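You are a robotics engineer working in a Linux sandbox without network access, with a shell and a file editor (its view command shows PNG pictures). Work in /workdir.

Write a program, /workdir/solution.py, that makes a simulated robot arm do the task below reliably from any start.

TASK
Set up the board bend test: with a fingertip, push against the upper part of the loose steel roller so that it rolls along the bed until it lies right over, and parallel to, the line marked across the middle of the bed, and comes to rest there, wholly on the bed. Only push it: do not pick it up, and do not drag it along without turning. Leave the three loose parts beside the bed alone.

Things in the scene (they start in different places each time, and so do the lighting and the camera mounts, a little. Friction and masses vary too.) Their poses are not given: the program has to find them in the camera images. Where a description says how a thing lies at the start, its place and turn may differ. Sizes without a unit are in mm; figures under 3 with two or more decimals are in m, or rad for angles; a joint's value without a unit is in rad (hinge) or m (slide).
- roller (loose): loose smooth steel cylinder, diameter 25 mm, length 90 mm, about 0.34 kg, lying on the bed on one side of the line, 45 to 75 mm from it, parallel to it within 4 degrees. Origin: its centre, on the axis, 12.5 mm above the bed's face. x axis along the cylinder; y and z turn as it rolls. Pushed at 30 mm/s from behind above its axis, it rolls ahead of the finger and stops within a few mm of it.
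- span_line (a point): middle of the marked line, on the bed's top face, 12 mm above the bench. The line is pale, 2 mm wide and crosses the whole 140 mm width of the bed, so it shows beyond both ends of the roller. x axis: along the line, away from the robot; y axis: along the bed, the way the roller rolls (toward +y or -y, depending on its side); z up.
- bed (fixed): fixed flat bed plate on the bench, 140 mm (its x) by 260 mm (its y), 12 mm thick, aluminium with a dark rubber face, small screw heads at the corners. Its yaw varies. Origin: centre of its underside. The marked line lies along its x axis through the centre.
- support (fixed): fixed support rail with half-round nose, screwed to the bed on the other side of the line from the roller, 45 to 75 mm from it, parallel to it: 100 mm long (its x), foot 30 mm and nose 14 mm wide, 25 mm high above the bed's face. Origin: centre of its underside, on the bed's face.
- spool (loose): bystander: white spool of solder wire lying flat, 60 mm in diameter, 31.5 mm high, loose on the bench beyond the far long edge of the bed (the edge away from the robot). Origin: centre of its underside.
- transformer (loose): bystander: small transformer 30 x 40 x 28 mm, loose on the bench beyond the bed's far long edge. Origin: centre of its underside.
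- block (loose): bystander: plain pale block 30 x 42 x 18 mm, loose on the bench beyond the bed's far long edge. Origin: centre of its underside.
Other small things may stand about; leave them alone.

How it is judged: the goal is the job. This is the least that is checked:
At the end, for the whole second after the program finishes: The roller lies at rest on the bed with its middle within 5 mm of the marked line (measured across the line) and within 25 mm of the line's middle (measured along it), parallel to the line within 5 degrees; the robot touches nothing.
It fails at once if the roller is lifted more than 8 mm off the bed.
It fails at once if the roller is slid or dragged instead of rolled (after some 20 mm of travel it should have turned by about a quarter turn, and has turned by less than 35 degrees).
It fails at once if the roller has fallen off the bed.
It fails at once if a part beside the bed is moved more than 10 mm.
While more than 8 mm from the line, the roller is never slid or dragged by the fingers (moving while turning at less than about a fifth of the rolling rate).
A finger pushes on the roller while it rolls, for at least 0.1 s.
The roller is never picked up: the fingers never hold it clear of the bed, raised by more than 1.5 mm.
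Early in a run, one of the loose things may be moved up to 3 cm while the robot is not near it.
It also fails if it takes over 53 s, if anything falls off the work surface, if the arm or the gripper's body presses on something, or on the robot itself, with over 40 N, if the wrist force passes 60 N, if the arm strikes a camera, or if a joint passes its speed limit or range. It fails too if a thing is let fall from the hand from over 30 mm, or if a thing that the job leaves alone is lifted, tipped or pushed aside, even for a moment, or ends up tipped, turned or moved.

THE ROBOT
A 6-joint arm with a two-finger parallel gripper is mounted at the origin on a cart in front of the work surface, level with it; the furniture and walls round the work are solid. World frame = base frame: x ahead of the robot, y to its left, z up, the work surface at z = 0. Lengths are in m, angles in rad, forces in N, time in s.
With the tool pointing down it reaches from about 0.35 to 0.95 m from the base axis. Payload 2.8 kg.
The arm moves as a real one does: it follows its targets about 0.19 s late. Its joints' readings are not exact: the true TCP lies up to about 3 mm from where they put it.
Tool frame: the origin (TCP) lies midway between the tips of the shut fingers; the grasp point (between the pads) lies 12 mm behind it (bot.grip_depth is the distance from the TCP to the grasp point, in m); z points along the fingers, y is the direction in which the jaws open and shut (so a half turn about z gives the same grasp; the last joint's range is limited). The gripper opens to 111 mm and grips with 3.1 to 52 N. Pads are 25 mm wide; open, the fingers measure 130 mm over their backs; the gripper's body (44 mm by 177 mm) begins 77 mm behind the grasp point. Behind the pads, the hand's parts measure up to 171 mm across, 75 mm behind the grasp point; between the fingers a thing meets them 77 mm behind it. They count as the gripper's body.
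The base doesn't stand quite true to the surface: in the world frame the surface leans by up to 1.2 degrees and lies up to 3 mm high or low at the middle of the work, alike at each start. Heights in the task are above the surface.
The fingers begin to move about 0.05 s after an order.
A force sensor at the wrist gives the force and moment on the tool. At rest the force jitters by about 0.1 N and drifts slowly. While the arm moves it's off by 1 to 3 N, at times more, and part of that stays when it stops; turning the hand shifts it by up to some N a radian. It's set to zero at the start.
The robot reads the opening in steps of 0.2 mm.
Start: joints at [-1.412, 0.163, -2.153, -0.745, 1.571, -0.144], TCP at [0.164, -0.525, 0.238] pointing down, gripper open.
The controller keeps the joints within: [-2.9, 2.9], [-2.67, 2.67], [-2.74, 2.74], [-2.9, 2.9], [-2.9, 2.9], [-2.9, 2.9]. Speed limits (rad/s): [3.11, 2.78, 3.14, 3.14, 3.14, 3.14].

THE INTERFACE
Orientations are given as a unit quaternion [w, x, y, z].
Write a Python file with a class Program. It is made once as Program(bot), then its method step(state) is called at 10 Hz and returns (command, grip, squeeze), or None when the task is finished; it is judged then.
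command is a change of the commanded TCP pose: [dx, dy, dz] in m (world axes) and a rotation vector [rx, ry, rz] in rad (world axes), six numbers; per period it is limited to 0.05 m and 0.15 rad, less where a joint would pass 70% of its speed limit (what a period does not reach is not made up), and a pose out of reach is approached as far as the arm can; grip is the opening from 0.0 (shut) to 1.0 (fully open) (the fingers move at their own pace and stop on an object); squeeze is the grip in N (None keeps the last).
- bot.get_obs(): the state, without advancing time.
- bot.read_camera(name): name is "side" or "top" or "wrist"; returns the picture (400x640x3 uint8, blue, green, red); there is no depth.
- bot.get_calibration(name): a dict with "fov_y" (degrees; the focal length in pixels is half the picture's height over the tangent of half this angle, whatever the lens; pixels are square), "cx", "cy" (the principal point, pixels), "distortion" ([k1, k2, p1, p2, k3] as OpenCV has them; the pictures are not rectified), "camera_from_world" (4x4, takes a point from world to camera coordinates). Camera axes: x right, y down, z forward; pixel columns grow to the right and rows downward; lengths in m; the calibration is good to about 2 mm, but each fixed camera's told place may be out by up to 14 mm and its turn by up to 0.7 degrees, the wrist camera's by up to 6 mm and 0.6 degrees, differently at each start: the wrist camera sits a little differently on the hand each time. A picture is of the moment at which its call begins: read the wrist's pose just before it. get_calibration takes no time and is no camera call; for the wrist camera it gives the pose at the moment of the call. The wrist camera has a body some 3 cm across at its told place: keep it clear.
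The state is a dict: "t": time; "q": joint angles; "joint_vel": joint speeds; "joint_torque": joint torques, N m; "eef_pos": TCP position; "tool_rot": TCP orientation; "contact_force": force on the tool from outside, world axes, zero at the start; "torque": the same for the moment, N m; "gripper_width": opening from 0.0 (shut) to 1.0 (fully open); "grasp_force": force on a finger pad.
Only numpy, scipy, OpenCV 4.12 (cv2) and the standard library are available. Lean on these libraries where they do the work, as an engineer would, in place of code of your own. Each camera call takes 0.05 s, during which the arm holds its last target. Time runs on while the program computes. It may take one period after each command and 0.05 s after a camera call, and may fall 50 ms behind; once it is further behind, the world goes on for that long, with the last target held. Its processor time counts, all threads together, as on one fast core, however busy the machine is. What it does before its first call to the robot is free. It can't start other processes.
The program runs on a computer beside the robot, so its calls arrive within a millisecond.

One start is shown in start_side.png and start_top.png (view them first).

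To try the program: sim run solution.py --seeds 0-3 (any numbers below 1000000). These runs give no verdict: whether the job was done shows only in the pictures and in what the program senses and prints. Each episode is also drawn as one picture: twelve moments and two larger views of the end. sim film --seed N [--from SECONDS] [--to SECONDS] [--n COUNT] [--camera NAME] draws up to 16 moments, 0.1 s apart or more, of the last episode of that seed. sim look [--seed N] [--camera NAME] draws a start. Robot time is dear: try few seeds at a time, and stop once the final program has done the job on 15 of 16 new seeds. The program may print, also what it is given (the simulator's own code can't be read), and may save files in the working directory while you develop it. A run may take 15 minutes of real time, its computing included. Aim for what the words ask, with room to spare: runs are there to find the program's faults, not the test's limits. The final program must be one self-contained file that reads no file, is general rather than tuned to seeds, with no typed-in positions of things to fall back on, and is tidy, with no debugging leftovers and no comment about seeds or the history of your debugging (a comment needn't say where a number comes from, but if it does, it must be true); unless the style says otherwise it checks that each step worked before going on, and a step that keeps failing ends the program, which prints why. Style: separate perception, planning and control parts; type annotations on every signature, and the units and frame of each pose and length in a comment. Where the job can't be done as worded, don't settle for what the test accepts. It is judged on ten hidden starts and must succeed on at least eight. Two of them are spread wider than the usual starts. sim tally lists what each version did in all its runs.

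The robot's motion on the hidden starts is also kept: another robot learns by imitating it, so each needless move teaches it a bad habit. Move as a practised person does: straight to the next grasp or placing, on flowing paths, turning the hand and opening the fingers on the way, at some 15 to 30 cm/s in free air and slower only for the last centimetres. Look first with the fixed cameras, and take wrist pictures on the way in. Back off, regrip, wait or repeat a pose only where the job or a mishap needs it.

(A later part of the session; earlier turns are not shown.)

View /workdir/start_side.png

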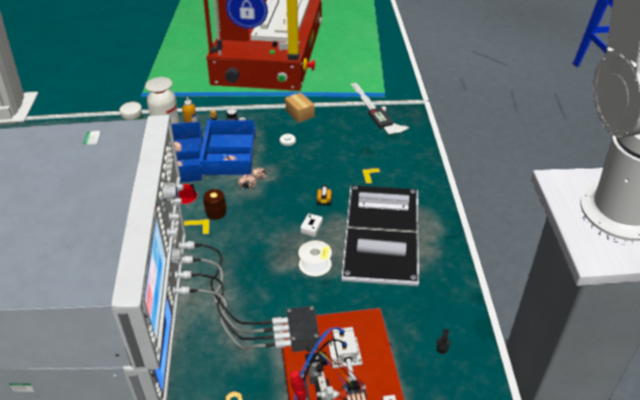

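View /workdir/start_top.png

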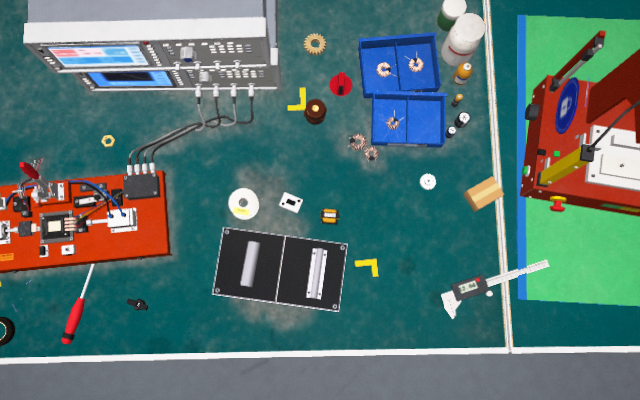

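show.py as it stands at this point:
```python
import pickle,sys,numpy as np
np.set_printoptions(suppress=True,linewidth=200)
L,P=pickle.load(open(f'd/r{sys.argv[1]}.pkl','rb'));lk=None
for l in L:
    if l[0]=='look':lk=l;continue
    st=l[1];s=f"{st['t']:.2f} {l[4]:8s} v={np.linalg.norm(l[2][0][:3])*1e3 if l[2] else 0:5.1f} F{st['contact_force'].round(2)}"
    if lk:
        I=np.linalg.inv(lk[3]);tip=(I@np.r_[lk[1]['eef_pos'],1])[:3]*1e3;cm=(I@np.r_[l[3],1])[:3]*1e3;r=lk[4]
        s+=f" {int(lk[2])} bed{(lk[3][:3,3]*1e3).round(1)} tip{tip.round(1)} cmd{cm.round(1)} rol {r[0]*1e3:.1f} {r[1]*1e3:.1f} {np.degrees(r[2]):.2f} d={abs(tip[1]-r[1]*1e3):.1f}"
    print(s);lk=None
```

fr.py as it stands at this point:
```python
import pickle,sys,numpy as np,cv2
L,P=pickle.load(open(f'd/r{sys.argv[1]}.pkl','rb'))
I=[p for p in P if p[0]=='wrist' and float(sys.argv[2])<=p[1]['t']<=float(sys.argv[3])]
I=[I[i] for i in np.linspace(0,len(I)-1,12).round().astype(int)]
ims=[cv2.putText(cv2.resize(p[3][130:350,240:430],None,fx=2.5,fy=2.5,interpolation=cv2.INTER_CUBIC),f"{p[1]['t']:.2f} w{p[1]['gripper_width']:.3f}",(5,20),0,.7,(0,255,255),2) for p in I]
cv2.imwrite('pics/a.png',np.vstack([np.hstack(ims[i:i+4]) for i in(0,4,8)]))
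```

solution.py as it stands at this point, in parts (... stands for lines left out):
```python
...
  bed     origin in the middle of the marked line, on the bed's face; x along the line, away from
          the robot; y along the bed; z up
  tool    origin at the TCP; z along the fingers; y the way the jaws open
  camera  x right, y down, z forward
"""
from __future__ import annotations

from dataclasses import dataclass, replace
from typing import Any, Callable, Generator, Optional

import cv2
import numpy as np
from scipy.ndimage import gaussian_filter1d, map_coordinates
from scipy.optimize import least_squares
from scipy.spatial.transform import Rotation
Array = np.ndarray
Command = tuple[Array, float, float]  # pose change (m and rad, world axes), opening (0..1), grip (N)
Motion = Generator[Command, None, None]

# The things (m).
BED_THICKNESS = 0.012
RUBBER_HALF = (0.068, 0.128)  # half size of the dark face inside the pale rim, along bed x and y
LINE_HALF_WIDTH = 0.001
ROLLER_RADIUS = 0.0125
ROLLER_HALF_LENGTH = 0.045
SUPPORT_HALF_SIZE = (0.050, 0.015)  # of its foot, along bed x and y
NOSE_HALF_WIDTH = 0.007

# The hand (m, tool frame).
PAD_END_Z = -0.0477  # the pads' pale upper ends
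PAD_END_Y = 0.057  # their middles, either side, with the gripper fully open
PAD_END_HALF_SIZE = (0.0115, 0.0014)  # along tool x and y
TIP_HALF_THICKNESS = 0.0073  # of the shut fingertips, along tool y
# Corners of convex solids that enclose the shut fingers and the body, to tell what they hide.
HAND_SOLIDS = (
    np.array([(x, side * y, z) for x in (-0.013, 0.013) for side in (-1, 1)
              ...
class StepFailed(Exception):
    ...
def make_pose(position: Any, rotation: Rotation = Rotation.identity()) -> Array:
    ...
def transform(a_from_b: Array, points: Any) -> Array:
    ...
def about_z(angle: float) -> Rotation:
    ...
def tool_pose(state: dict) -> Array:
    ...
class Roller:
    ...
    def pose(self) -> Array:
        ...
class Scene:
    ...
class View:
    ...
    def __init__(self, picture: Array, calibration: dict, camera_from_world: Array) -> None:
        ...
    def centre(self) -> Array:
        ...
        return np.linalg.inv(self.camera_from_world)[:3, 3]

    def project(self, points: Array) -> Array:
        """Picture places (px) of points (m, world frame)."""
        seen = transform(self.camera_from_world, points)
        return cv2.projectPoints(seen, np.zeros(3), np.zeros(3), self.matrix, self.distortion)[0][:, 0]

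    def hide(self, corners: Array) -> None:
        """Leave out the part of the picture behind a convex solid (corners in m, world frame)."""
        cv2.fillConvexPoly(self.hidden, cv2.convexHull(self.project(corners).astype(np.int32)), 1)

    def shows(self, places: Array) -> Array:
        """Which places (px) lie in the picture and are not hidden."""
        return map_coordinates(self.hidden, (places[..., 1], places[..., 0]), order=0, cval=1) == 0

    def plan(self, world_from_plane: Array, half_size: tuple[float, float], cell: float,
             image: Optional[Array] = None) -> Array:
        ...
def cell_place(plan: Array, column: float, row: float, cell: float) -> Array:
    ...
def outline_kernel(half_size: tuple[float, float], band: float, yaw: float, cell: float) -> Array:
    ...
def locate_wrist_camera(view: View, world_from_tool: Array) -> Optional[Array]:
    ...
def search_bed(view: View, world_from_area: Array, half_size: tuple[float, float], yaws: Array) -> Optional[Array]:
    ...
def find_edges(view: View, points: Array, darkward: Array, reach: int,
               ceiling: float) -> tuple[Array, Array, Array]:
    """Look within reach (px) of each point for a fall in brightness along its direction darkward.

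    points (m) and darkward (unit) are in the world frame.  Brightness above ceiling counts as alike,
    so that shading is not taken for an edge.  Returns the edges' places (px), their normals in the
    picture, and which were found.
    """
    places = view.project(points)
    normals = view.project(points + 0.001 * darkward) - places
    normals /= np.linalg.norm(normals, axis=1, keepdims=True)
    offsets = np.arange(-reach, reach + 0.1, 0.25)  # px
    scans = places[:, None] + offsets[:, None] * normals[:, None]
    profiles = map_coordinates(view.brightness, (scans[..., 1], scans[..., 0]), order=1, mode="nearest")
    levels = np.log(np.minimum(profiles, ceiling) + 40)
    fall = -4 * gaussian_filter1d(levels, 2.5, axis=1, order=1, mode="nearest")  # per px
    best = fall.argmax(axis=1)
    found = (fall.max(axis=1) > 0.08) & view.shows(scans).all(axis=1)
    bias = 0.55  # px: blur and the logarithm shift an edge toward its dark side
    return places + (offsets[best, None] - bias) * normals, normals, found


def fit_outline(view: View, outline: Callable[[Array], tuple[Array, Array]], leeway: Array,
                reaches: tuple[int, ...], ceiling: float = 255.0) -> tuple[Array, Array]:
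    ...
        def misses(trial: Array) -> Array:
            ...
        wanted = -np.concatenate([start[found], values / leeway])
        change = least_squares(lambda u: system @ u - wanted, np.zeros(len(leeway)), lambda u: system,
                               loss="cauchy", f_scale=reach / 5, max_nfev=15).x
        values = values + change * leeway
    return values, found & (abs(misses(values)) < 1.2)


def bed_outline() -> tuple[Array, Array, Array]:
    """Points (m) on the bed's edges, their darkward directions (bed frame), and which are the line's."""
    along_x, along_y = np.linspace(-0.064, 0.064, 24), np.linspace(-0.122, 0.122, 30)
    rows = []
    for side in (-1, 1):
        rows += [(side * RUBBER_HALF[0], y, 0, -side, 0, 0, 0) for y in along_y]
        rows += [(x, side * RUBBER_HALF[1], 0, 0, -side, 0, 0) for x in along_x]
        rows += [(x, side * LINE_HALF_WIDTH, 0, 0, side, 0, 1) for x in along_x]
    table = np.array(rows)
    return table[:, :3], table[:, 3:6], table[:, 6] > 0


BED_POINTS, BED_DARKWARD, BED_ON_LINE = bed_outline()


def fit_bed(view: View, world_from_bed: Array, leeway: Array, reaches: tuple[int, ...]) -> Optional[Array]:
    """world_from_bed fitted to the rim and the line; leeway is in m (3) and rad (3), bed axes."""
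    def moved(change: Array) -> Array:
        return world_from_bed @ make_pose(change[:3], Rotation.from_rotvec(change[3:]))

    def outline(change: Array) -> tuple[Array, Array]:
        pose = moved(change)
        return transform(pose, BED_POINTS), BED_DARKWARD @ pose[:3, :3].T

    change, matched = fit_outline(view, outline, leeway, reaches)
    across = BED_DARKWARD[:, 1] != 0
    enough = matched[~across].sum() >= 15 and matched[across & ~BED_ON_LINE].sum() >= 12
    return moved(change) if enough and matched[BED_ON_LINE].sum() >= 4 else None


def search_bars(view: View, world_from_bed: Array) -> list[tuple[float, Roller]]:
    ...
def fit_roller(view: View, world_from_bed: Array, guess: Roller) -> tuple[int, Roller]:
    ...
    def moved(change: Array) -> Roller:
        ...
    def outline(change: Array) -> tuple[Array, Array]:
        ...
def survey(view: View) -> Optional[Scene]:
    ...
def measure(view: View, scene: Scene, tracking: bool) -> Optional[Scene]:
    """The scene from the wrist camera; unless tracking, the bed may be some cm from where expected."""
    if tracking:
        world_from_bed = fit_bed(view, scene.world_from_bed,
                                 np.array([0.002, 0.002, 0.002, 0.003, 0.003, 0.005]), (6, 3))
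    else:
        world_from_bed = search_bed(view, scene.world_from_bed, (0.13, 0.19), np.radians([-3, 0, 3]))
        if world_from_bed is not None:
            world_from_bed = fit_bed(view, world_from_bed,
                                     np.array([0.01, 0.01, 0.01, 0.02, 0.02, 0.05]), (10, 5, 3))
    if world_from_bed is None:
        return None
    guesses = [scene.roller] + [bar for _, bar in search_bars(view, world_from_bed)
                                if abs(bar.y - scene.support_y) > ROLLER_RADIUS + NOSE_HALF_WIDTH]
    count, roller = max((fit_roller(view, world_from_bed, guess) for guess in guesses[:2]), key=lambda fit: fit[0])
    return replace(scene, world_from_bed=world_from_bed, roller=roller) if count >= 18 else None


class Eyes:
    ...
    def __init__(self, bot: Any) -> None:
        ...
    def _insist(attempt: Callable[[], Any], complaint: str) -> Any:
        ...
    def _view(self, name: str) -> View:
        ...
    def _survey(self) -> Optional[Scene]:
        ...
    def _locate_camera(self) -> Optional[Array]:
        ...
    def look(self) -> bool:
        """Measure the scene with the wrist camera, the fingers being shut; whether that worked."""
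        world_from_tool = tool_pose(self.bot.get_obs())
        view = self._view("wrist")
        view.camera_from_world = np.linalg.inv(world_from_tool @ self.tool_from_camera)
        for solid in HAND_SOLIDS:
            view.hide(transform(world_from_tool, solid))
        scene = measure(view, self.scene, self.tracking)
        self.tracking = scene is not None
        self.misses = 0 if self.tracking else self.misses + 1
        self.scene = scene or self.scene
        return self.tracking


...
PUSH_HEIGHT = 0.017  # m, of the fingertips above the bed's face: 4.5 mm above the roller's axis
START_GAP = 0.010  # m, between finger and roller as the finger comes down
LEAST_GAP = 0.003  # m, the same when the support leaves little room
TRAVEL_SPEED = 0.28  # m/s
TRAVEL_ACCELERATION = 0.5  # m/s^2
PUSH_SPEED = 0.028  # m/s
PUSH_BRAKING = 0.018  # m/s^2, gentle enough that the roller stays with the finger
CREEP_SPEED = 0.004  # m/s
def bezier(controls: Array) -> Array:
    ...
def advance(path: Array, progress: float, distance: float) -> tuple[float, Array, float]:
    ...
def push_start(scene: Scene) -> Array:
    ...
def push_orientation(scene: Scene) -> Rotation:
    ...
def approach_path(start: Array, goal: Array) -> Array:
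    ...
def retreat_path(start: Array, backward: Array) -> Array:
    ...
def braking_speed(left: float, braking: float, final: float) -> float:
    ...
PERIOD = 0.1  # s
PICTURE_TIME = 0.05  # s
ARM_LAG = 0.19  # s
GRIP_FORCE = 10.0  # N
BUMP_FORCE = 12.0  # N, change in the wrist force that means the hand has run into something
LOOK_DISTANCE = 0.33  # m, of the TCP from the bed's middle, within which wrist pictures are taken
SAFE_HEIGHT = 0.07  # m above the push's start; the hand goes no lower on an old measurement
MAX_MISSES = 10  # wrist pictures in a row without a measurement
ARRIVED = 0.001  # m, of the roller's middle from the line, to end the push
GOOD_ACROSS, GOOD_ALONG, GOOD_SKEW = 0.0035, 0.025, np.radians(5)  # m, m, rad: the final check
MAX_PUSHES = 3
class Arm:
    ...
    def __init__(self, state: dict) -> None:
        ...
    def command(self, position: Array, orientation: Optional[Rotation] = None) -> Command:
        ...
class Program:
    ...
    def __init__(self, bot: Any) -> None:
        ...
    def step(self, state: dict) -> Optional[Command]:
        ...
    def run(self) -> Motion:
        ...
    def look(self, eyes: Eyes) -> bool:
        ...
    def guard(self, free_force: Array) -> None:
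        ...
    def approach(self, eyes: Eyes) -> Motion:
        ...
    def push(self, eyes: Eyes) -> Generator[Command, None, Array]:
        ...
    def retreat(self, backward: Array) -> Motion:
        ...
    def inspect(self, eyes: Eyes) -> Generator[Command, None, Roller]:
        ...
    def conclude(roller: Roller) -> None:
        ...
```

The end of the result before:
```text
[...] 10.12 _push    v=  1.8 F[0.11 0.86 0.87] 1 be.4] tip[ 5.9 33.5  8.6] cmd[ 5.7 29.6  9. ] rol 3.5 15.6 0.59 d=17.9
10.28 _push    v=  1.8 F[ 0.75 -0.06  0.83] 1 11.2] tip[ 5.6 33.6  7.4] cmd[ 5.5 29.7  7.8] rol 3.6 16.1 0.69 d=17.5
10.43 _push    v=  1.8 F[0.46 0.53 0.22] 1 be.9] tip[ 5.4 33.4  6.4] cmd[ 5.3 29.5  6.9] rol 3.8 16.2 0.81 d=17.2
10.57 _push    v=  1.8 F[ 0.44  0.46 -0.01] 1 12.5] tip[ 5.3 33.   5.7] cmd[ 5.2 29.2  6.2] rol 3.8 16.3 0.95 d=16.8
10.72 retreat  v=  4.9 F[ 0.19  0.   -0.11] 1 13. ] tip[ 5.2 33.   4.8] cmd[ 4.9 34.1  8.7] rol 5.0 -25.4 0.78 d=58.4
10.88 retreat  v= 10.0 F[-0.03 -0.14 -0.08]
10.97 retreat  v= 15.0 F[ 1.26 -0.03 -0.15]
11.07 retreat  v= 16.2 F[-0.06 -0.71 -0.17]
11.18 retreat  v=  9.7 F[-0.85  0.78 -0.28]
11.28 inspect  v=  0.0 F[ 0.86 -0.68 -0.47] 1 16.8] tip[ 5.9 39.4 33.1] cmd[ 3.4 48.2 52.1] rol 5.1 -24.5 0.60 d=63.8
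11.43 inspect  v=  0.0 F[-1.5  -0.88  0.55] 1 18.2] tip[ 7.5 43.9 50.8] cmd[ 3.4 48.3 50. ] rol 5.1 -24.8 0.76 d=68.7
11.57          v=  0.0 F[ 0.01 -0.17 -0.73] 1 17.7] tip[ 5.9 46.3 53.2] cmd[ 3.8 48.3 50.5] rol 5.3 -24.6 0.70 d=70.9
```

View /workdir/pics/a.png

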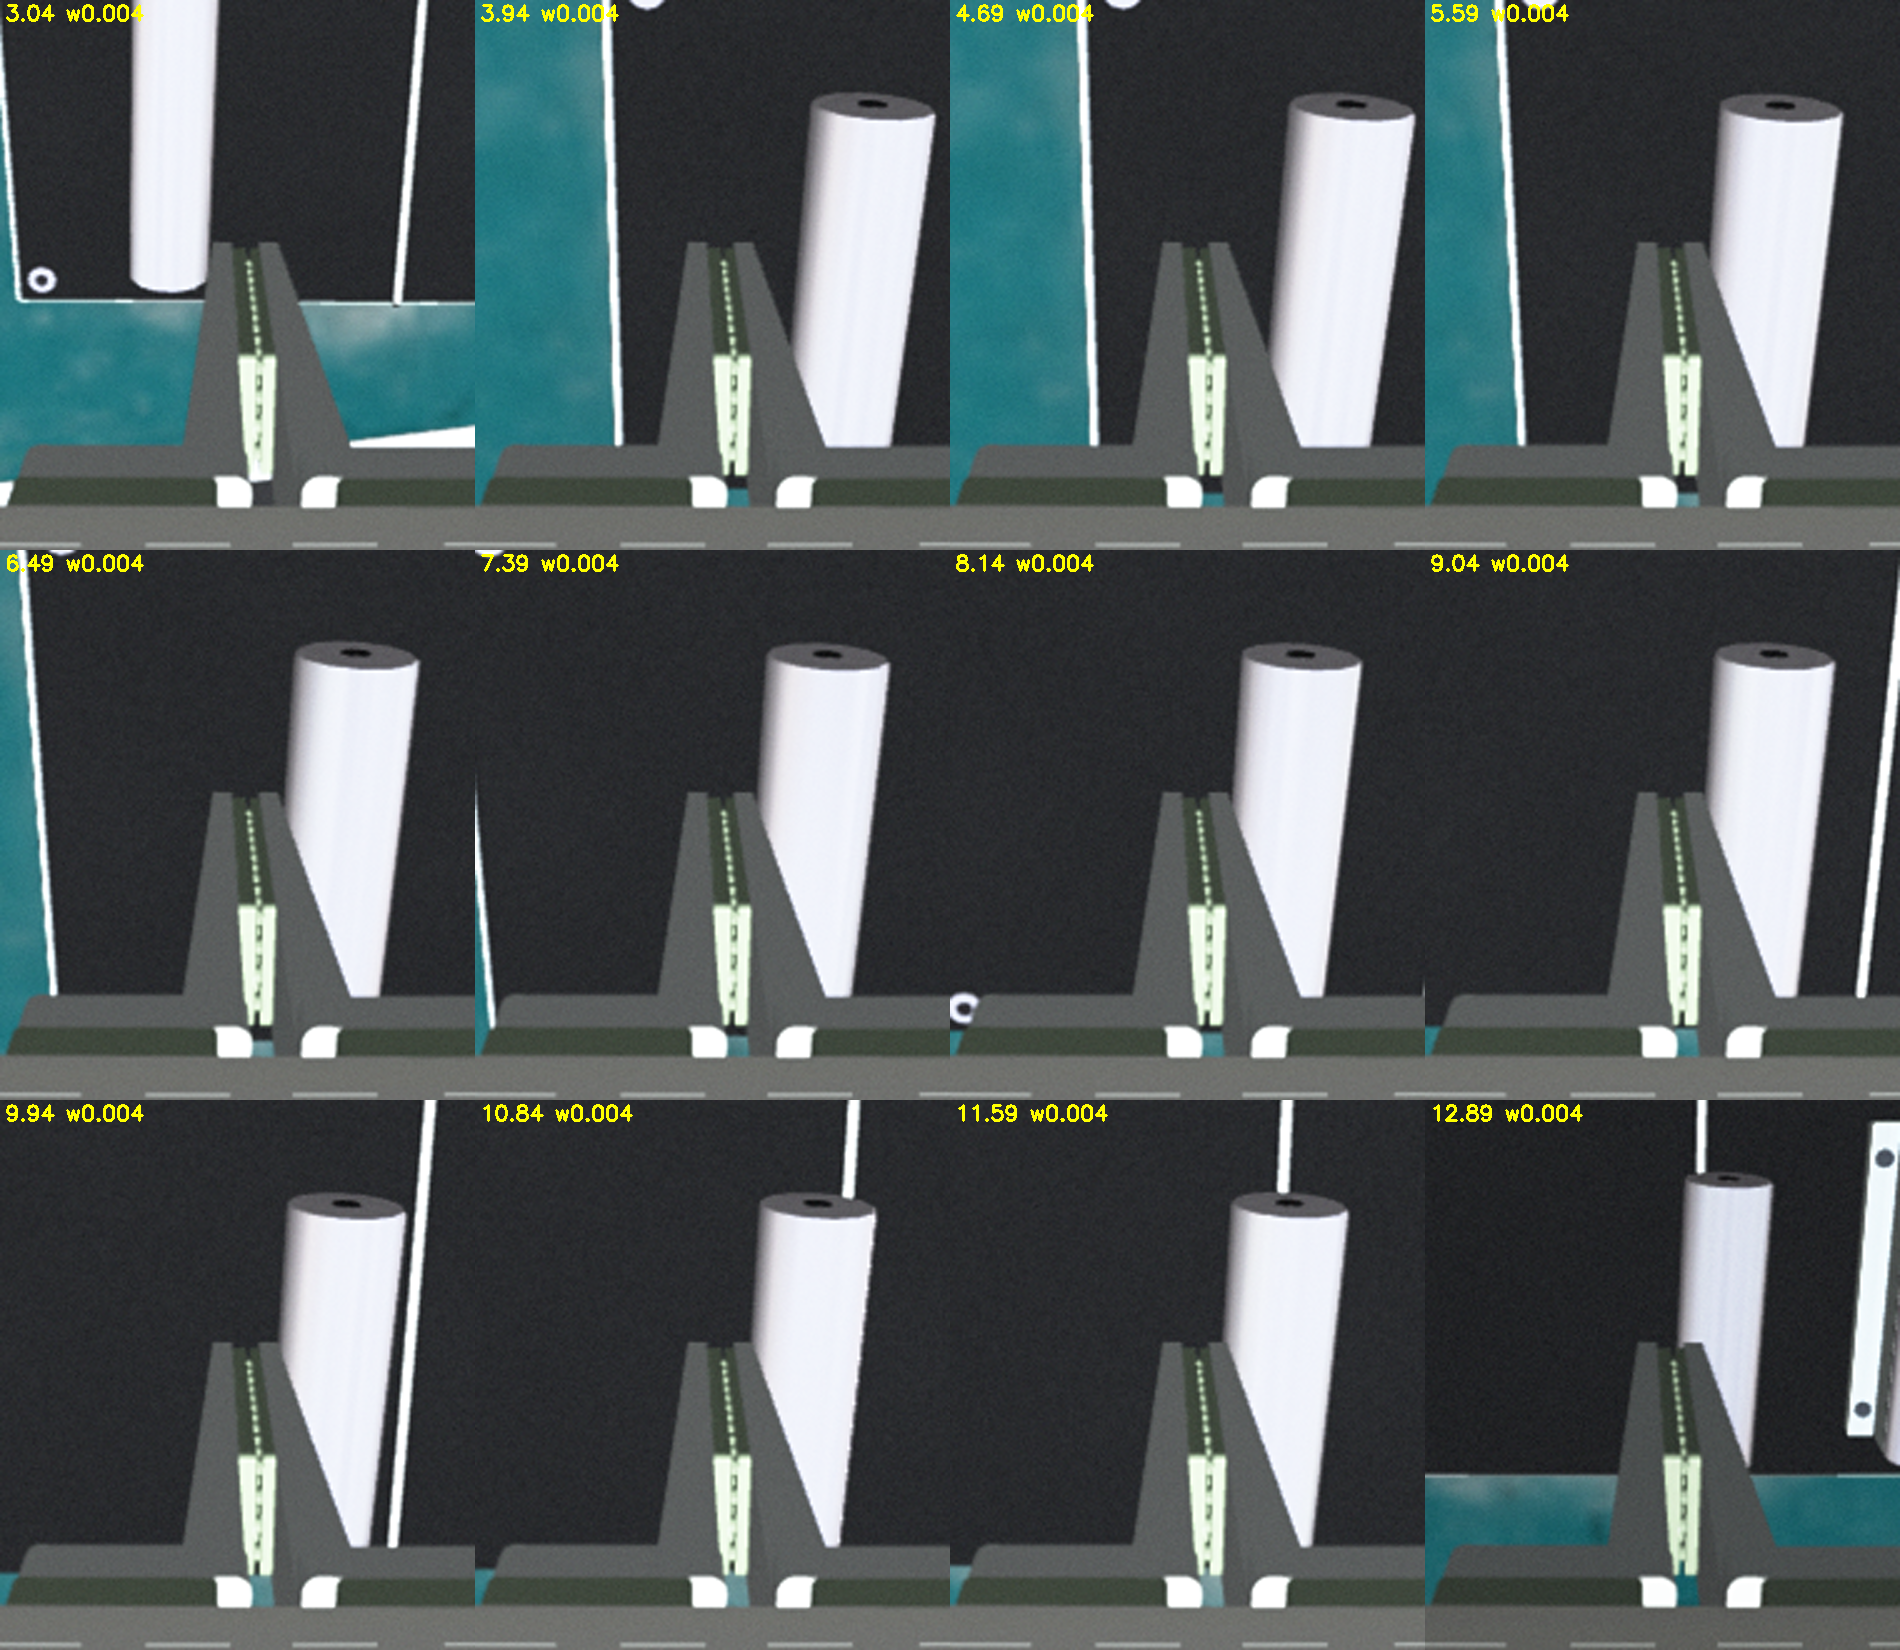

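```bash
cd /workdir; python3 - <<'E'
s=open('solution.py').read()
s=s.replace("    best = fall.argmax(axis=1)\n","    best = (fall * (1 - 0.4 * abs(offsets) / reach)).argmax(axis=1)  # of two alike, the nearer\n")
s=s.replace('''    def hide(self, corners: Array) -> None:
        """Leave out the part of the picture behind a convex solid (corners in m, world frame)."""
        cv2.fillConvexPoly(self.hidden, cv2.convexHull(self.project(corners).astype(np.int32)), 1)
''','''    def without(self, *solids: Array) -> View:
        """This view less what lies behind convex solids (their corners in m, world frame)."""
        view = copy(self)
        view.hidden = self.hidden.copy()
        for corners in solids:
            cv2.fillConvexPoly(view.hidden, cv2.convexHull(self.project(corners).astype(np.int32)), 1)
        return view
''')
s=s.replace("from dataclasses","from copy import copy\nfrom dataclasses").replace("from typing","from itertools import product\nfrom typing")
s=s.replace('''        for solid in HAND_SOLIDS:
            view.hide(transform(world_from_tool, solid))
''','''        view = view.without(*(transform(world_from_tool, solid) for solid in HAND_SOLIDS))
''')
s=s.replace('''        world_from_bed = fit_bed(view, scene.world_from_bed,
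                                 np.array([0.002, 0.002, 0.002, 0.003, 0.003, 0.005]), (6, 3))
''','''        around_roller = transform(scene.world_from_bed @ scene.roller.pose(), ROLLER_SURROUNDS)
        world_from_bed = fit_bed(view.without(around_roller), scene.world_from_bed,
                                 np.array([0.001, 0.001, 0.001, 0.002, 0.002, 0.003]), (6, 3))
''')
s=s.replace('''SUPPORT_HALF_SIZE = (0.050, 0.015)  # of its foot, along bed x and y
NOSE_HALF_WIDTH = 0.007
''','''NOSE_HALF_WIDTH = 0.007  # of the support
# Corners of a box (roller frame) that holds the roller from one picture to the next.
ROLLER_SURROUNDS = np.array(list(product((-0.049, 0.049), (-0.017, 0.017), (-ROLLER_RADIUS, ROLLER_RADIUS))))
''')
s=s.replace('''    across = BED_DARKWARD[:, 1] != 0
    enough = matched[~across].sum() >= 15 and matched[across & ~BED_ON_LINE].sum() >= 12
    return moved(change) if enough and matched[BED_ON_LINE].sum() >= 4 else None
''','''    long_edges = matched[BED_DARKWARD[:, 0] != 0].sum()
    cross_edges = [matched[(BED_DARKWARD[:, 1] != 0) & np.isclose(BED_POINTS[:, 1], y, atol=0.002)].sum()
                   for y in (-RUBBER_HALF[1], 0.0, RUBBER_HALF[1])]
    return moved(change) if long_edges >= 15 and sorted(cross_edges)[1] >= 8 else None
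''')
a=s.index("def bed_outline");b=s.index("def fit_bed")
s=s[:a]+'''def bed_outline() -> tuple[Array, Array]:
    """Points (m) on the edges of the rubber and of the line, and their darkward directions, bed frame."""
    along_x, along_y = np.linspace(-0.065, 0.065, 30), np.linspace(-0.122, 0.122, 30)
    rows = []
    for side in (-1, 1):
        rows += [(side * RUBBER_HALF[0], y, 0, -side, 0, 0) for y in along_y]
        rows += [(x, side * RUBBER_HALF[1], 0, 0, -side, 0) for x in along_x]
        rows += [(x, side * LINE_HALF_WIDTH, 0, 0, side, 0) for x in along_x]
    table = np.array(rows)
    return table[:, :3], table[:, 3:]


BED_POINTS, BED_DARKWARD = bed_outline()


'''+s[b:]
open('solution.py','w').write(s)
E
cat > rep.py <<'E'
import pickle,sys
import solution as so
from solution import *
np.set_printoptions(suppress=True,linewidth=220)
L,P=pickle.load(open(f'd/r{sys.argv[1]}.pkl','rb'))
K=[l for l in L if l[0]=='look'];c=P[0][2];s=survey(View(P[0][3],c,c['camera_from_world']));P=P[-len(K):];tr=False
of=so.fit_outline;ms=[]
def fo(*A):
    a,m=of(*A)
    if len(a)==4:ms.append(''.join('#' if x else '.' for x in m)+f' {a[3]*1e3:.1f}')
    return a,m
so.fit_outline=fo
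for i,(k,p) in enumerate(zip(K,P)):
    W=tool_pose(k[1]);v=View(p[3],p[2],np.linalg.inv(W@k[6])).without(*[transform(W,h) for h in HAND_SOLIDS]);ms.clear()
    n=measure(v,s,tr);tr=n is not None;s=n or s;r=s.roller;tip=transform(np.linalg.inv(s.world_from_bed),W[:3,3])*1e3
    if i%int(sys.argv[2])==0 or not tr or 10<abs(r.y*1e3)<20:print(f"{k[1]['t']:.2f}",int(tr),(s.world_from_bed[:3,3]*1e3).round(1),f"{r.x*1e3:.1f} {r.y*1e3:.1f} {np.degrees(r.skew):.2f} d={abs(tip[1]-r.y*1e3):.1f}",*ms)
E
python3 rep.py 2 4; python3 rep.py 1 3;  python3 rep.py 0 6
```

```bash
cd /workdir; cat solution.py dbg_tail.py sweep_tail.py > dev.py; sim run dev.py --seeds 1-1; python3 show.py 3 | grep -v approach | sed 's/bed\[[^]]*\]//'
```

```text
1.37 1 [ 488.3 -100.4   -1.5] 7.1 63.6 -1.40 d=361.6 #####################.#.##############.................. 0.9
1.97 1 [ 488.8 -102.8    1.6] 8.5 63.4 -0.76 d=210.0 ######################################################## 0.9 ######################################################## 1.0
2.57 1 [ 489.3 -104.     0.1] 6.7 63.4 0.10 d=55.2 ########################....############################ 1.5 ########################....############################ 1.5
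3.23 1 [ 488.5 -106.4    6.2] 6.7 63.8 -0.10 d=25.4 ########################...............################# 0.1
3.83 1 [ 488.4 -106.3    7.3] 6.5 63.8 0.07 d=29.4 ..######################..............################## -0.0
4.42 1 [ 488.5 -106.3    7.3] 6.5 63.8 0.10 d=29.5 ..######################...............################# -0.0
5.03 1 [ 488.4 -106.4    7.1] 6.5 63.8 0.05 d=21.4 ..######################.....................########### -0.0
5.62 1 [ 488.4 -106.4    7. ] 6.5 57.8 0.03 d=19.8 ..######################.....................########### 0.0 ..................######.........................###.... 0.0
6.22 1 [ 488.5 -106.4    6.9] 6.6 50.4 0.08 d=19.8 .#######################....................############ 0.0 ................########.........................###.... 0.1
6.83 1 [ 488.4 -106.4    6.7] 6.5 43.5 0.04 d=19.7 .#######################....................############ -0.1 .................#######.........................###.... -0.0
7.42 1 [ 488.4 -106.4    6.6] 6.6 36.3 0.06 d=19.7 .#######################....................############ -0.2 ...............#########.........................###.... -0.1
8.03 1 [ 488.4 -106.4    6.5] 6.5 29.3 0.01 d=19.4 ########################....................############ -0.2 ...............#########.........................###.... -0.1
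8.62 1 [ 488.4 -106.5    6.4] 6.6 22.3 -0.01 d=19.4 ########################....................############ -0.1 ..............##########.........................###.... -0.0
8.93 1 [ 488.4 -106.4    6.4] 6.6 18.8 -0.12 d=19.4 ########################....................############ -0.1 ................########.........................###.... -0.0
9.07 1 [ 488.5 -106.5    6.5] 6.6 15.7 0.00 d=20.6 ########################....................############ 1.1 ...................#####........................####.... 1.2
9.22 1 [ 488.4 -106.5    6.5] 6.7 14.9 -0.06 d=19.6 ########################....................############ 0.3 ...............#########.........................###.... 0.4
9.38 1 [ 488.4 -106.5    6.4] 6.6 13.4 0.02 d=19.3 ########################....................############ -0.0 .................#######.........................###.... 0.0
9.53 1 [ 488.4 -106.5    6.4] 6.6 11.6 0.04 d=19.4 ########################....................############ -0.2 ...............#########.........................###.... -0.1
9.82 1 [ 488.4 -106.5    6.3] 6.6 8.1 -0.00 d=19.3 ########################....................############ -0.0 ..........##############.........................###.... 0.0
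10.43 1 [ 488.4 -106.5    6.4] 6.6 1.1 0.02 d=19.1 ########################....................#########.## -0.1 ..........##############........................####.... -0.0
11.43 1 [ 488.1 -106.9    6.5] 3.5 -4.1 -0.04 d=18.9 ########################...............#############.##. 0.1 ....####################...................#########.... 0.0
1.69 0 [475.  -5.  12.] -5.1 73.5 -1.80 d=351.7 ################........#######......................... -0.1 #########...............#######......................... -0.1
2.14 1 [475.7  -9.2   4.2] -7.1 75.5 -1.74 d=240.6 ######################################################## -0.1 ######################################################## -0.1
2.59 1 [475.4  -9.1   4.8] -7.2 75.5 -1.94 d=124.5 ######################################################## -0.2 ######################################################## -0.2
3.04 1 [474.9  -9.    5.7] -7.4 75.1 -2.01 d=20.0 ....#################################################..# -0.1 ....#################################################..# -0.1
3.49 1 [474.7  -8.6   6.3] -7.8 74.9 -1.85 d=23.8 ########################..................###########..# -0.0 ########################..................###########..# 0.0
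3.94 1 [474.7  -8.4   6.5] -7.8 74.8 -1.87 d=29.0 ....####################................################ -0.0 ...#####################................################ -0.0
4.39 1 [474.7  -8.4   6.5] -7.8 74.8 -1.90 d=29.4 ....####################...............################# -0.0 ....####################...............################# -0.0
4.84 1 [474.7  -8.4   6.5] -7.8 74.8 -1.90 d=29.3 ....####################................################ -0.0 ....####################...............################# -0.0
5.29 1 [474.7  -8.4   6.4] -7.9 74.9 -1.88 d=21.1 ....####################.....................########### -0.0 .#####################....................########...... 0.0
5.74 1 [474.7  -8.4   6.4] 0.9 69.9 -1.80 d=20.4 .#####################....................#########..... -0.2 .#####################....................########...... -0.1
6.19 1 [474.8  -8.4   6.3] 0.6 64.4 -1.79 d=20.4 .######################...................#########..... -0.2 .#####################....................########...... -0.2
6.64 1 [474.8  -8.4   6.3] 0.2 58.8 -1.85 d=20.4 .######################...................#########..... -0.2 .#####################....................########...... -0.2
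7.09 1 [474.8  -8.4   6.3] -0.2 53.6 -1.87 d=20.3 .######################...................#########..... -0.2 .#####################....................########...... -0.2
7.54 1 [474.9  -8.4   6.2] -0.5 48.3 -1.92 d=20.2 .######################...................#########..... -0.0 .#####################....................########...... -0.0
7.99 1 [474.9  -8.4   6.1] -0.9 43.0 -1.85 d=20.1 .######################...................#########..... -0.0 ######################....................########...... 0.0
8.44 1 [474.9  -8.4   6.1] -1.2 37.7 -1.86 d=20.1 .######################...................#########..... -0.0 ######################....................########...... -0.0
8.89 1 [475.   -8.4   6.1] -1.6 32.5 -1.77 d=20.0 .######################...................#########..... -0.0 ######################....................########...... -0.0
9.34 1 [474.9  -8.4   6. ] -1.9 27.2 -1.83 d=19.8 .######################...................#########..... -0.0 ######################....................########...... -0.0
9.79 1 [474.9  -8.4   6. ] -2.3 22.0 -1.86 d=19.7 .######################...................#########..... -0.2 ####..............###.........................###....... 0.0
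10.09 1 [475.   -8.4   6. ] -0.1 16.1 -0.00 d=21.9 .########............###..................########...... 0.8 ########################..................########...... 1.4
10.24 1 [475.   -8.4   6. ] -0.4 15.1 0.00 d=21.2 ########################..................########...... 0.5 ########################..................########...... 0.6
10.39 1 [475.   -8.4   6. ] -1.9 14.3 -0.07 d=20.1 ########################..................########...... -0.0 ########################..................#########..... -0.1
10.54 1 [475.   -8.3   6. ] -1.9 13.2 -1.82 d=19.4 #######################...................#########..... -0.0 ######################...................#########...... -0.0
10.69 1 [475.   -8.4   6. ] -2.0 11.5 -1.87 d=19.3 #######################...................#########..... -0.1 ######################...................#########...... -0.1
11.14 1 [475.1  -8.4   6.1] -2.4 6.5 -1.88 d=18.9 .######################...................#########..... -0.0 ######################...................#########...... -0.0
11.59 1 [475.1  -8.3   6. ] 1.2 1.2 -1.91 d=18.7 #####################....................########....... -0.0 ######################...................#########...... -0.0
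12.04 1 [475.1  -8.3   5.9] 0.7 -3.5 -2.04 d=18.0 #####################...................#########....... -0.1 ................................##...................... 0.0
12.89 1 [475.2  -8.6   5.3] 0.6 -6.2 -1.94 d=17.3 ######################..............##############...... -0.0 .#####################...............#############...... -0.0
1.94 1 [580.9 -25.1   8.3] 0.1 -46.8 -3.37 d=234.8 ######################################################## 0.1 ######################################################## 0.1
2.84 1 [580.8 -26.1   7.8] -0.0 -47.6 -3.39 d=50.0 ######################################################## -0.0 ######################################################## -0.0
3.74 1 [580.9 -26.5   8. ] -0.7 -47.6 -3.52 d=30.0 ########################....############################ -0.2 ########################....############################ -0.2
4.64 1 [581.  -26.5   8. ] -0.7 -47.6 -3.48 d=30.0 ########################....############################ -0.2 ########################....############################ -0.2
5.54 1 [580.9 -26.5   8.1] -0.7 -47.6 -3.52 d=30.0 ########################.....########################### -0.1 .#######################.....#######################.##. -0.1
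6.44 1 [581.  -26.5   8. ] -0.8 -47.6 -3.43 d=30.2 .#######################.....########################### -0.1 .#######################.....########################### -0.1
7.24 1 [580.9 -26.5   8. ] -0.7 -47.6 -3.51 d=30.2 ..######################......########################## -0.1 ............................#........................... 0.0
8.14 1 [580.9 -26.5   8. ] -0.7 -47.6 -3.53 d=30.1 ########################....############################ -0.1 ########################....############################ -0.1
9.04 1 [581.  -26.5   7.8] -0.6 -45.4 -3.49 d=17.0 ................########....############################ -0.0 ................########....########################.##. -0.1
9.94 1 [580.9 -26.5   7.6] 0.6 -26.0 -3.51 d=15.1 ................########....############################ -0.1 ................########....########################.##. -0.1
```

```text
seed 1: ran (12.87 s, 0.07 s of it while the program computed)
  peaks (forces smoothed over 0.04 s; joint_speed as a share of its limit): {'wrist_N': 0.93, 'joint_speed': 0.2}
  printed:
    Not done: the roller lies +7.0 mm across the line and -1.0 mm along it, at +0.3 degrees to it.
    log 3
seed 1 drawn, picture: /workdir/pics/film_18_1.png
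1 run
3.62 _push    v=  0.0 F[ 0.58  0.61 -0.81] 1  tip[ -1.3 -92.7  13.2] cmd[ -0.5 -92.1   7.9] rol -0.6 -62.3 0.16 d=30.3
3.77 _push    v=  0.0 F[ 0.2   1.12 -0.65] 1  tip[ -0.9 -92.7  10. ] cmd[ -0.5 -92.1   7.9] rol -0.6 -62.3 0.13 d=30.4
3.92 _push    v=  0.0 F[-0.19  1.12 -0.22] 1  tip[ -0.8 -92.7   8.9] cmd[ -0.6 -92.1   7.9] rol -0.8 -62.3 0.17 d=30.4
4.07 _push    v=  1.8 F[0.29 1.05 0.06] 1  tip[ -0.5 -92.7   9. ] cmd[ -0.5 -90.3   7.9] rol -0.7 -62.2 0.14 d=30.5
4.22 _push    v=  1.8 F[-0.09  0.52 -0.04] 1  tip[ -0.5 -92.7   8.9] cmd[ -0.5 -88.5   8. ] rol -0.7 -62.3 0.12 d=30.4
4.37 _push    v=  1.8 F[0.12 0.58 0.49] 1  tip[  0.1 -91.6   9. ] cmd[ -0.6 -86.7   7.9] rol -0.8 -62.3 0.17 d=29.4
4.52 _push    v=  1.8 F[ 0.35  0.51 -0.02] 1  tip[  1.  -90.4   9.4] cmd[ -0.6 -84.9   8. ] rol -0.7 -62.3 0.15 d=28.1
4.67 _push    v=  1.8 F[ 0.11  0.1  -0.25] 1  tip[  1.9 -89.1   9.7] cmd[ -0.6 -83.1   7.9] rol -0.8 -62.3 0.20 d=26.8
4.82 _push    v=  1.8 F[ 0.2   0.81 -0.11] 1  tip[  0.8 -86.6   9. ] cmd[ -0.6 -81.3   7.9] rol -0.8 -62.3 0.20 d=24.3
4.97 _push    v=  1.8 F[ 0.02 -0.19  0.06] 1  tip[ -0.1 -84.3   8.5] cmd[ -0.6 -79.5   8. ] rol -0.6 -62.3 0.16 d=22.0
5.12 _push    v=  1.8 F[ 0.58 -0.21  0.72] 1  tip[ -0.5 -82.4   8.2] cmd[ -0.6 -77.7   7.9] rol -0.7 -62.1 0.18 d=20.2
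5.27 _push    v=  1.8 F[ 0.4   0.58 -0.04] 1  tip[ -0.7 -80.5   8. ] cmd[ -0.6 -75.9   7.9] rol -0.7 -60.2 0.18 d=20.3
5.42 _push    v=  1.8 F[ 0.39  0.17 -0.1 ] 1  tip[ -0.9 -78.6   7.8] cmd[ -0.6 -74.1   8.1] rol -0.8 -58.3 0.17 d=20.3
5.57 _push    v=  1.8 F[1.02 0.61 0.66] 1  tip[ -1.  -76.7   7.7] cmd[ -0.6 -72.3   8.3] rol -0.7 -56.5 0.15 d=20.3
5.72 _push    v=  1.8 F[-0.17  0.32 -0.25] 1  tip[ -1.1 -74.8   7.5] cmd[ -0.6 -70.5   8.6] rol -0.7 -54.5 0.18 d=20.3
5.87 _push    v=  1.8 F[0.5  0.21 0.26] 1  tip[ -1.4 -72.9   7.2] cmd[ -0.6 -68.7   8.8] rol -0.8 -52.6 0.19 d=20.3
6.02 _push    v=  1.8 F[-0.12  0.72 -0.11] 1  tip[ -1.5 -71.1   7.3] cmd[ -0.5 -66.9   9.1] rol -0.8 -50.8 0.18 d=20.2
6.17 _push    v=  1.8 F[ 0.06  0.13 -0.12] 1  tip[ -0.9 -69.6   8.8] cmd[ -0.5 -65.2   9.4] rol -0.8 -49.4 0.18 d=20.2
6.32 _push    v=  1.8 F[-0.32  0.31 -0.41] 1  tip[ -0.6 -67.9   9.6] cmd[ -0.6 -63.3   9.6] rol -0.8 -47.8 0.19 d=20.1
6.47 _push    v=  1.8 F[ 0.12  0.44 -0.25] 1  tip[ -0.7 -66.1   9.8] cmd[ -0.6 -61.5   9.9] rol -0.8 -45.9 0.13 d=20.2
6.62 _push    v=  1.8 F[ 0.26  0.48 -0.18] 1  tip[ -0.6 -64.3  10.1] cmd[ -0.5 -59.7  10.2] rol -0.8 -44.2 0.17 d=20.1
6.77 _push    v=  1.8 F[0.25 0.05 0.36] 1  tip[ -0.6 -62.5  10.4] cmd[ -0.6 -57.9  10.4] rol -0.9 -42.4 0.24 d=20.1
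6.92 _push    v=  1.8 F[-0.21  0.67 -0.19] 1  tip[ -0.6 -60.7  10.7] cmd[ -0.5 -56.1  10.6] rol -0.9 -40.5 0.24 d=20.1
7.07 _push    v=  1.8 F[ 0.71  0.03 -0.  ] 1  tip[ -0.6 -58.9  11. ] cmd[ -0.6 -54.3  10.9] rol -0.9 -38.8 0.24 d=20.1
7.22 _push    v=  1.8 F[ 0.28  0.49 -0.05] 1  tip[ -0.6 -57.1  11.2] cmd[ -0.5 -52.5  11.2] rol -0.9 -37.0 0.23 d=20.1
7.37 _push    v=  1.8 F[-0.28 -0.01  0.54] 1  tip[ -0.6 -55.3  11.5] cmd[ -0.6 -50.7  11.5] rol -0.9 -35.2 0.24 d=20.1
7.52 _push    v=  1.8 F[-0.17  0.21  0.38] 1  tip[ -0.6 -53.5  11.8] cmd[ -0.5 -48.9  11.8] rol -0.9 -33.4 0.21 d=20.1
7.67 _push    v=  1.8 F[ 0.22 -0.48  0.07] 1  tip[ -0.6 -51.7  12.1] cmd[ -0.6 -47.1  12. ] rol -0.9 -31.6 0.18 d=20.1
7.82 _push    v=  1.8 F[-0.02  0.31  1.03] 1  tip[ -0.6 -49.9  12.3] cmd[ -0.5 -45.3  12.3] rol -0.9 -29.8 0.24 d=20.1
7.97 _push    v=  1.8 F[0.82 0.19 0.34] 1  tip[ -0.6 -48.1  12.5] cmd[ -0.5 -43.5  12.5] rol -0.9 -27.9 0.21 d=20.1
8.12 _push    v=  1.8 F[0.31 0.32 0.52] 1  tip[ -0.6 -46.3  12.8] cmd[ -0.5 -41.7  12.8] rol -0.9 -26.2 0.24 d=20.0
8.27 _push    v=  1.8 F[ 0.01  0.32 -0.04] 1  tip[ -0.6 -44.5  13.1] cmd[ -0.5 -39.9  13.1] rol -1.0 -24.4 0.25 d=20.0
8.42 _push    v=  1.8 F[0.29 0.23 0.65] 1  tip[ -0.6 -42.7  13.3] cmd[ -0.5 -38.2  13.3] rol -1.0 -22.7 0.25 d=20.1
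8.57 _push    v=  1.8 F[-0.03  0.32 -0.04] 1  tip[ -0.6 -40.9  13.5] cmd[ -0.6 -36.3  13.5] rol -1.0 -20.9 0.24 d=20.0
8.72 _push    v=  1.8 F[ 0.02  0.2  -0.1 ] 1  tip[ -0.6 -39.1  13.7] cmd[ -0.5 -34.5  13.7] rol -0.9 -19.1 0.17 d=20.0
8.87 _push    v=  1.8 F[-0.17  0.05  0.41] 1  tip[ -0.6 -37.3  14. ] cmd[ -0.5 -32.7  14. ] rol -1.0 -15.5 -0.04 d=21.7
9.02 _push    v=  1.8 F[ 0.08  0.2  -0.41] 1  tip[ -0.7 -35.5  14.3] cmd[ -0.6 -30.9  14.2] rol -1.0 -14.5 -0.00 d=21.0
9.17 _push    v=  1.8 F[ 0.11 -0.16  0.2 ] 1  tip[ -0.7 -33.8  14.6] cmd[ -0.6 -29.1  14.5] rol -1.0 -13.9 0.18 d=19.9
9.32 _push    v=  1.8 F[ 0.18  0.51 -0.04] 1  tip[ -0.7 -32.   14.8] cmd[ -0.5 -27.2  14.7] rol -1.0 -12.1 0.22 d=19.9
9.47 _push    v=  1.8 F[0.18 0.43 0.07] 1  tip[ -0.6 -30.2  15. ] cmd[ -0.5 -25.4  15. ] rol -0.9 -10.3 0.25 d=19.9
9.62 _push    v=  1.8 F[0.04 0.4  0.52] 1  tip[ -0.6 -28.4  15.3] cmd[ -0.5 -23.6  15.3] rol -1.1 -8.6 0.18 d=19.8
9.77 _push    v=  1.8 F[0.4  0.27 0.81] 1  tip[ -0.6 -26.6  15.5] cmd[ -0.5 -21.8  15.4] rol -1.0 -6.8 0.23 d=19.8
9.92 _push    v=  1.8 F[-0.17  0.17  0.02] 1  tip[ -0.6 -24.8  15.7] cmd[ -0.5 -20.1  15.7] rol -1.0 -5.1 0.27 d=19.7
10.07 _push    v=  1.8 F[0.58 0.27 0.06] 1  tip[ -0.6 -23.   15.9] cmd[ -0.5 -18.2  15.9] rol -1.0 -3.3 0.22 d=19.7
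10.22 _push    v=  1.8 F[ 0.79 -0.23  0.41] 1  tip[ -0.6 -21.2  16.2] cmd[ -0.5 -16.4  16.1] rol -1.1 -1.6 0.21 d=19.6
10.37 _push    v=  1.8 F[ 0.39 -0.06  0.35] 1  tip[ -0.6 -19.4  16.4] cmd[ -0.5 -14.6  16.3] rol -4.5 0.1 0.27 d=19.5
10.52 _push    v=  1.8 F[ 0.65 -0.22  0.32] 1  tip[ -0.6 -17.6  16.6] cmd[ -0.5 -12.8  16.6] rol -4.6 1.9 0.37 d=19.4
10.67 _push    v=  1.8 F[0.17 0.28 0.34] 1  tip[ -0.6 -15.8  16.8] cmd[ -0.5 -11.   16.8] rol -4.5 3.5 0.24 d=19.3
10.82 retreat  v=  4.9 F[0.1  0.55 0.21] 1  tip[ -0.6 -14.   17.1] cmd[ -0.5 -13.6  21. ] rol -4.5 5.2 0.24 d=19.2
10.97 retreat  v= 10.0 F[0.24 0.78 0.11]
11.07 retreat  v= 15.0 F[-0.68  0.83  0.71]
11.17 retreat  v= 16.3 F[ 0.07  0.29 -0.74]
11.27 retreat  v=  9.8 F[ 0.73  0.59 -0.38]
11.37 inspect  v=  0.0 F[0.93 1.28 1.07] 1  tip[  1.8 -13.3  51.6] cmd[  0.1 -16.5  72. ] rol -4.0 7.0 0.37 d=20.3
11.52          v=  0.0 F[ 0.58 -0.31  0.5 ] 1  tip[  3.7 -14.2  71.8] cmd[  0.1 -16.5  72.2] rol -1.0 7.0 0.27 d=21.2
```

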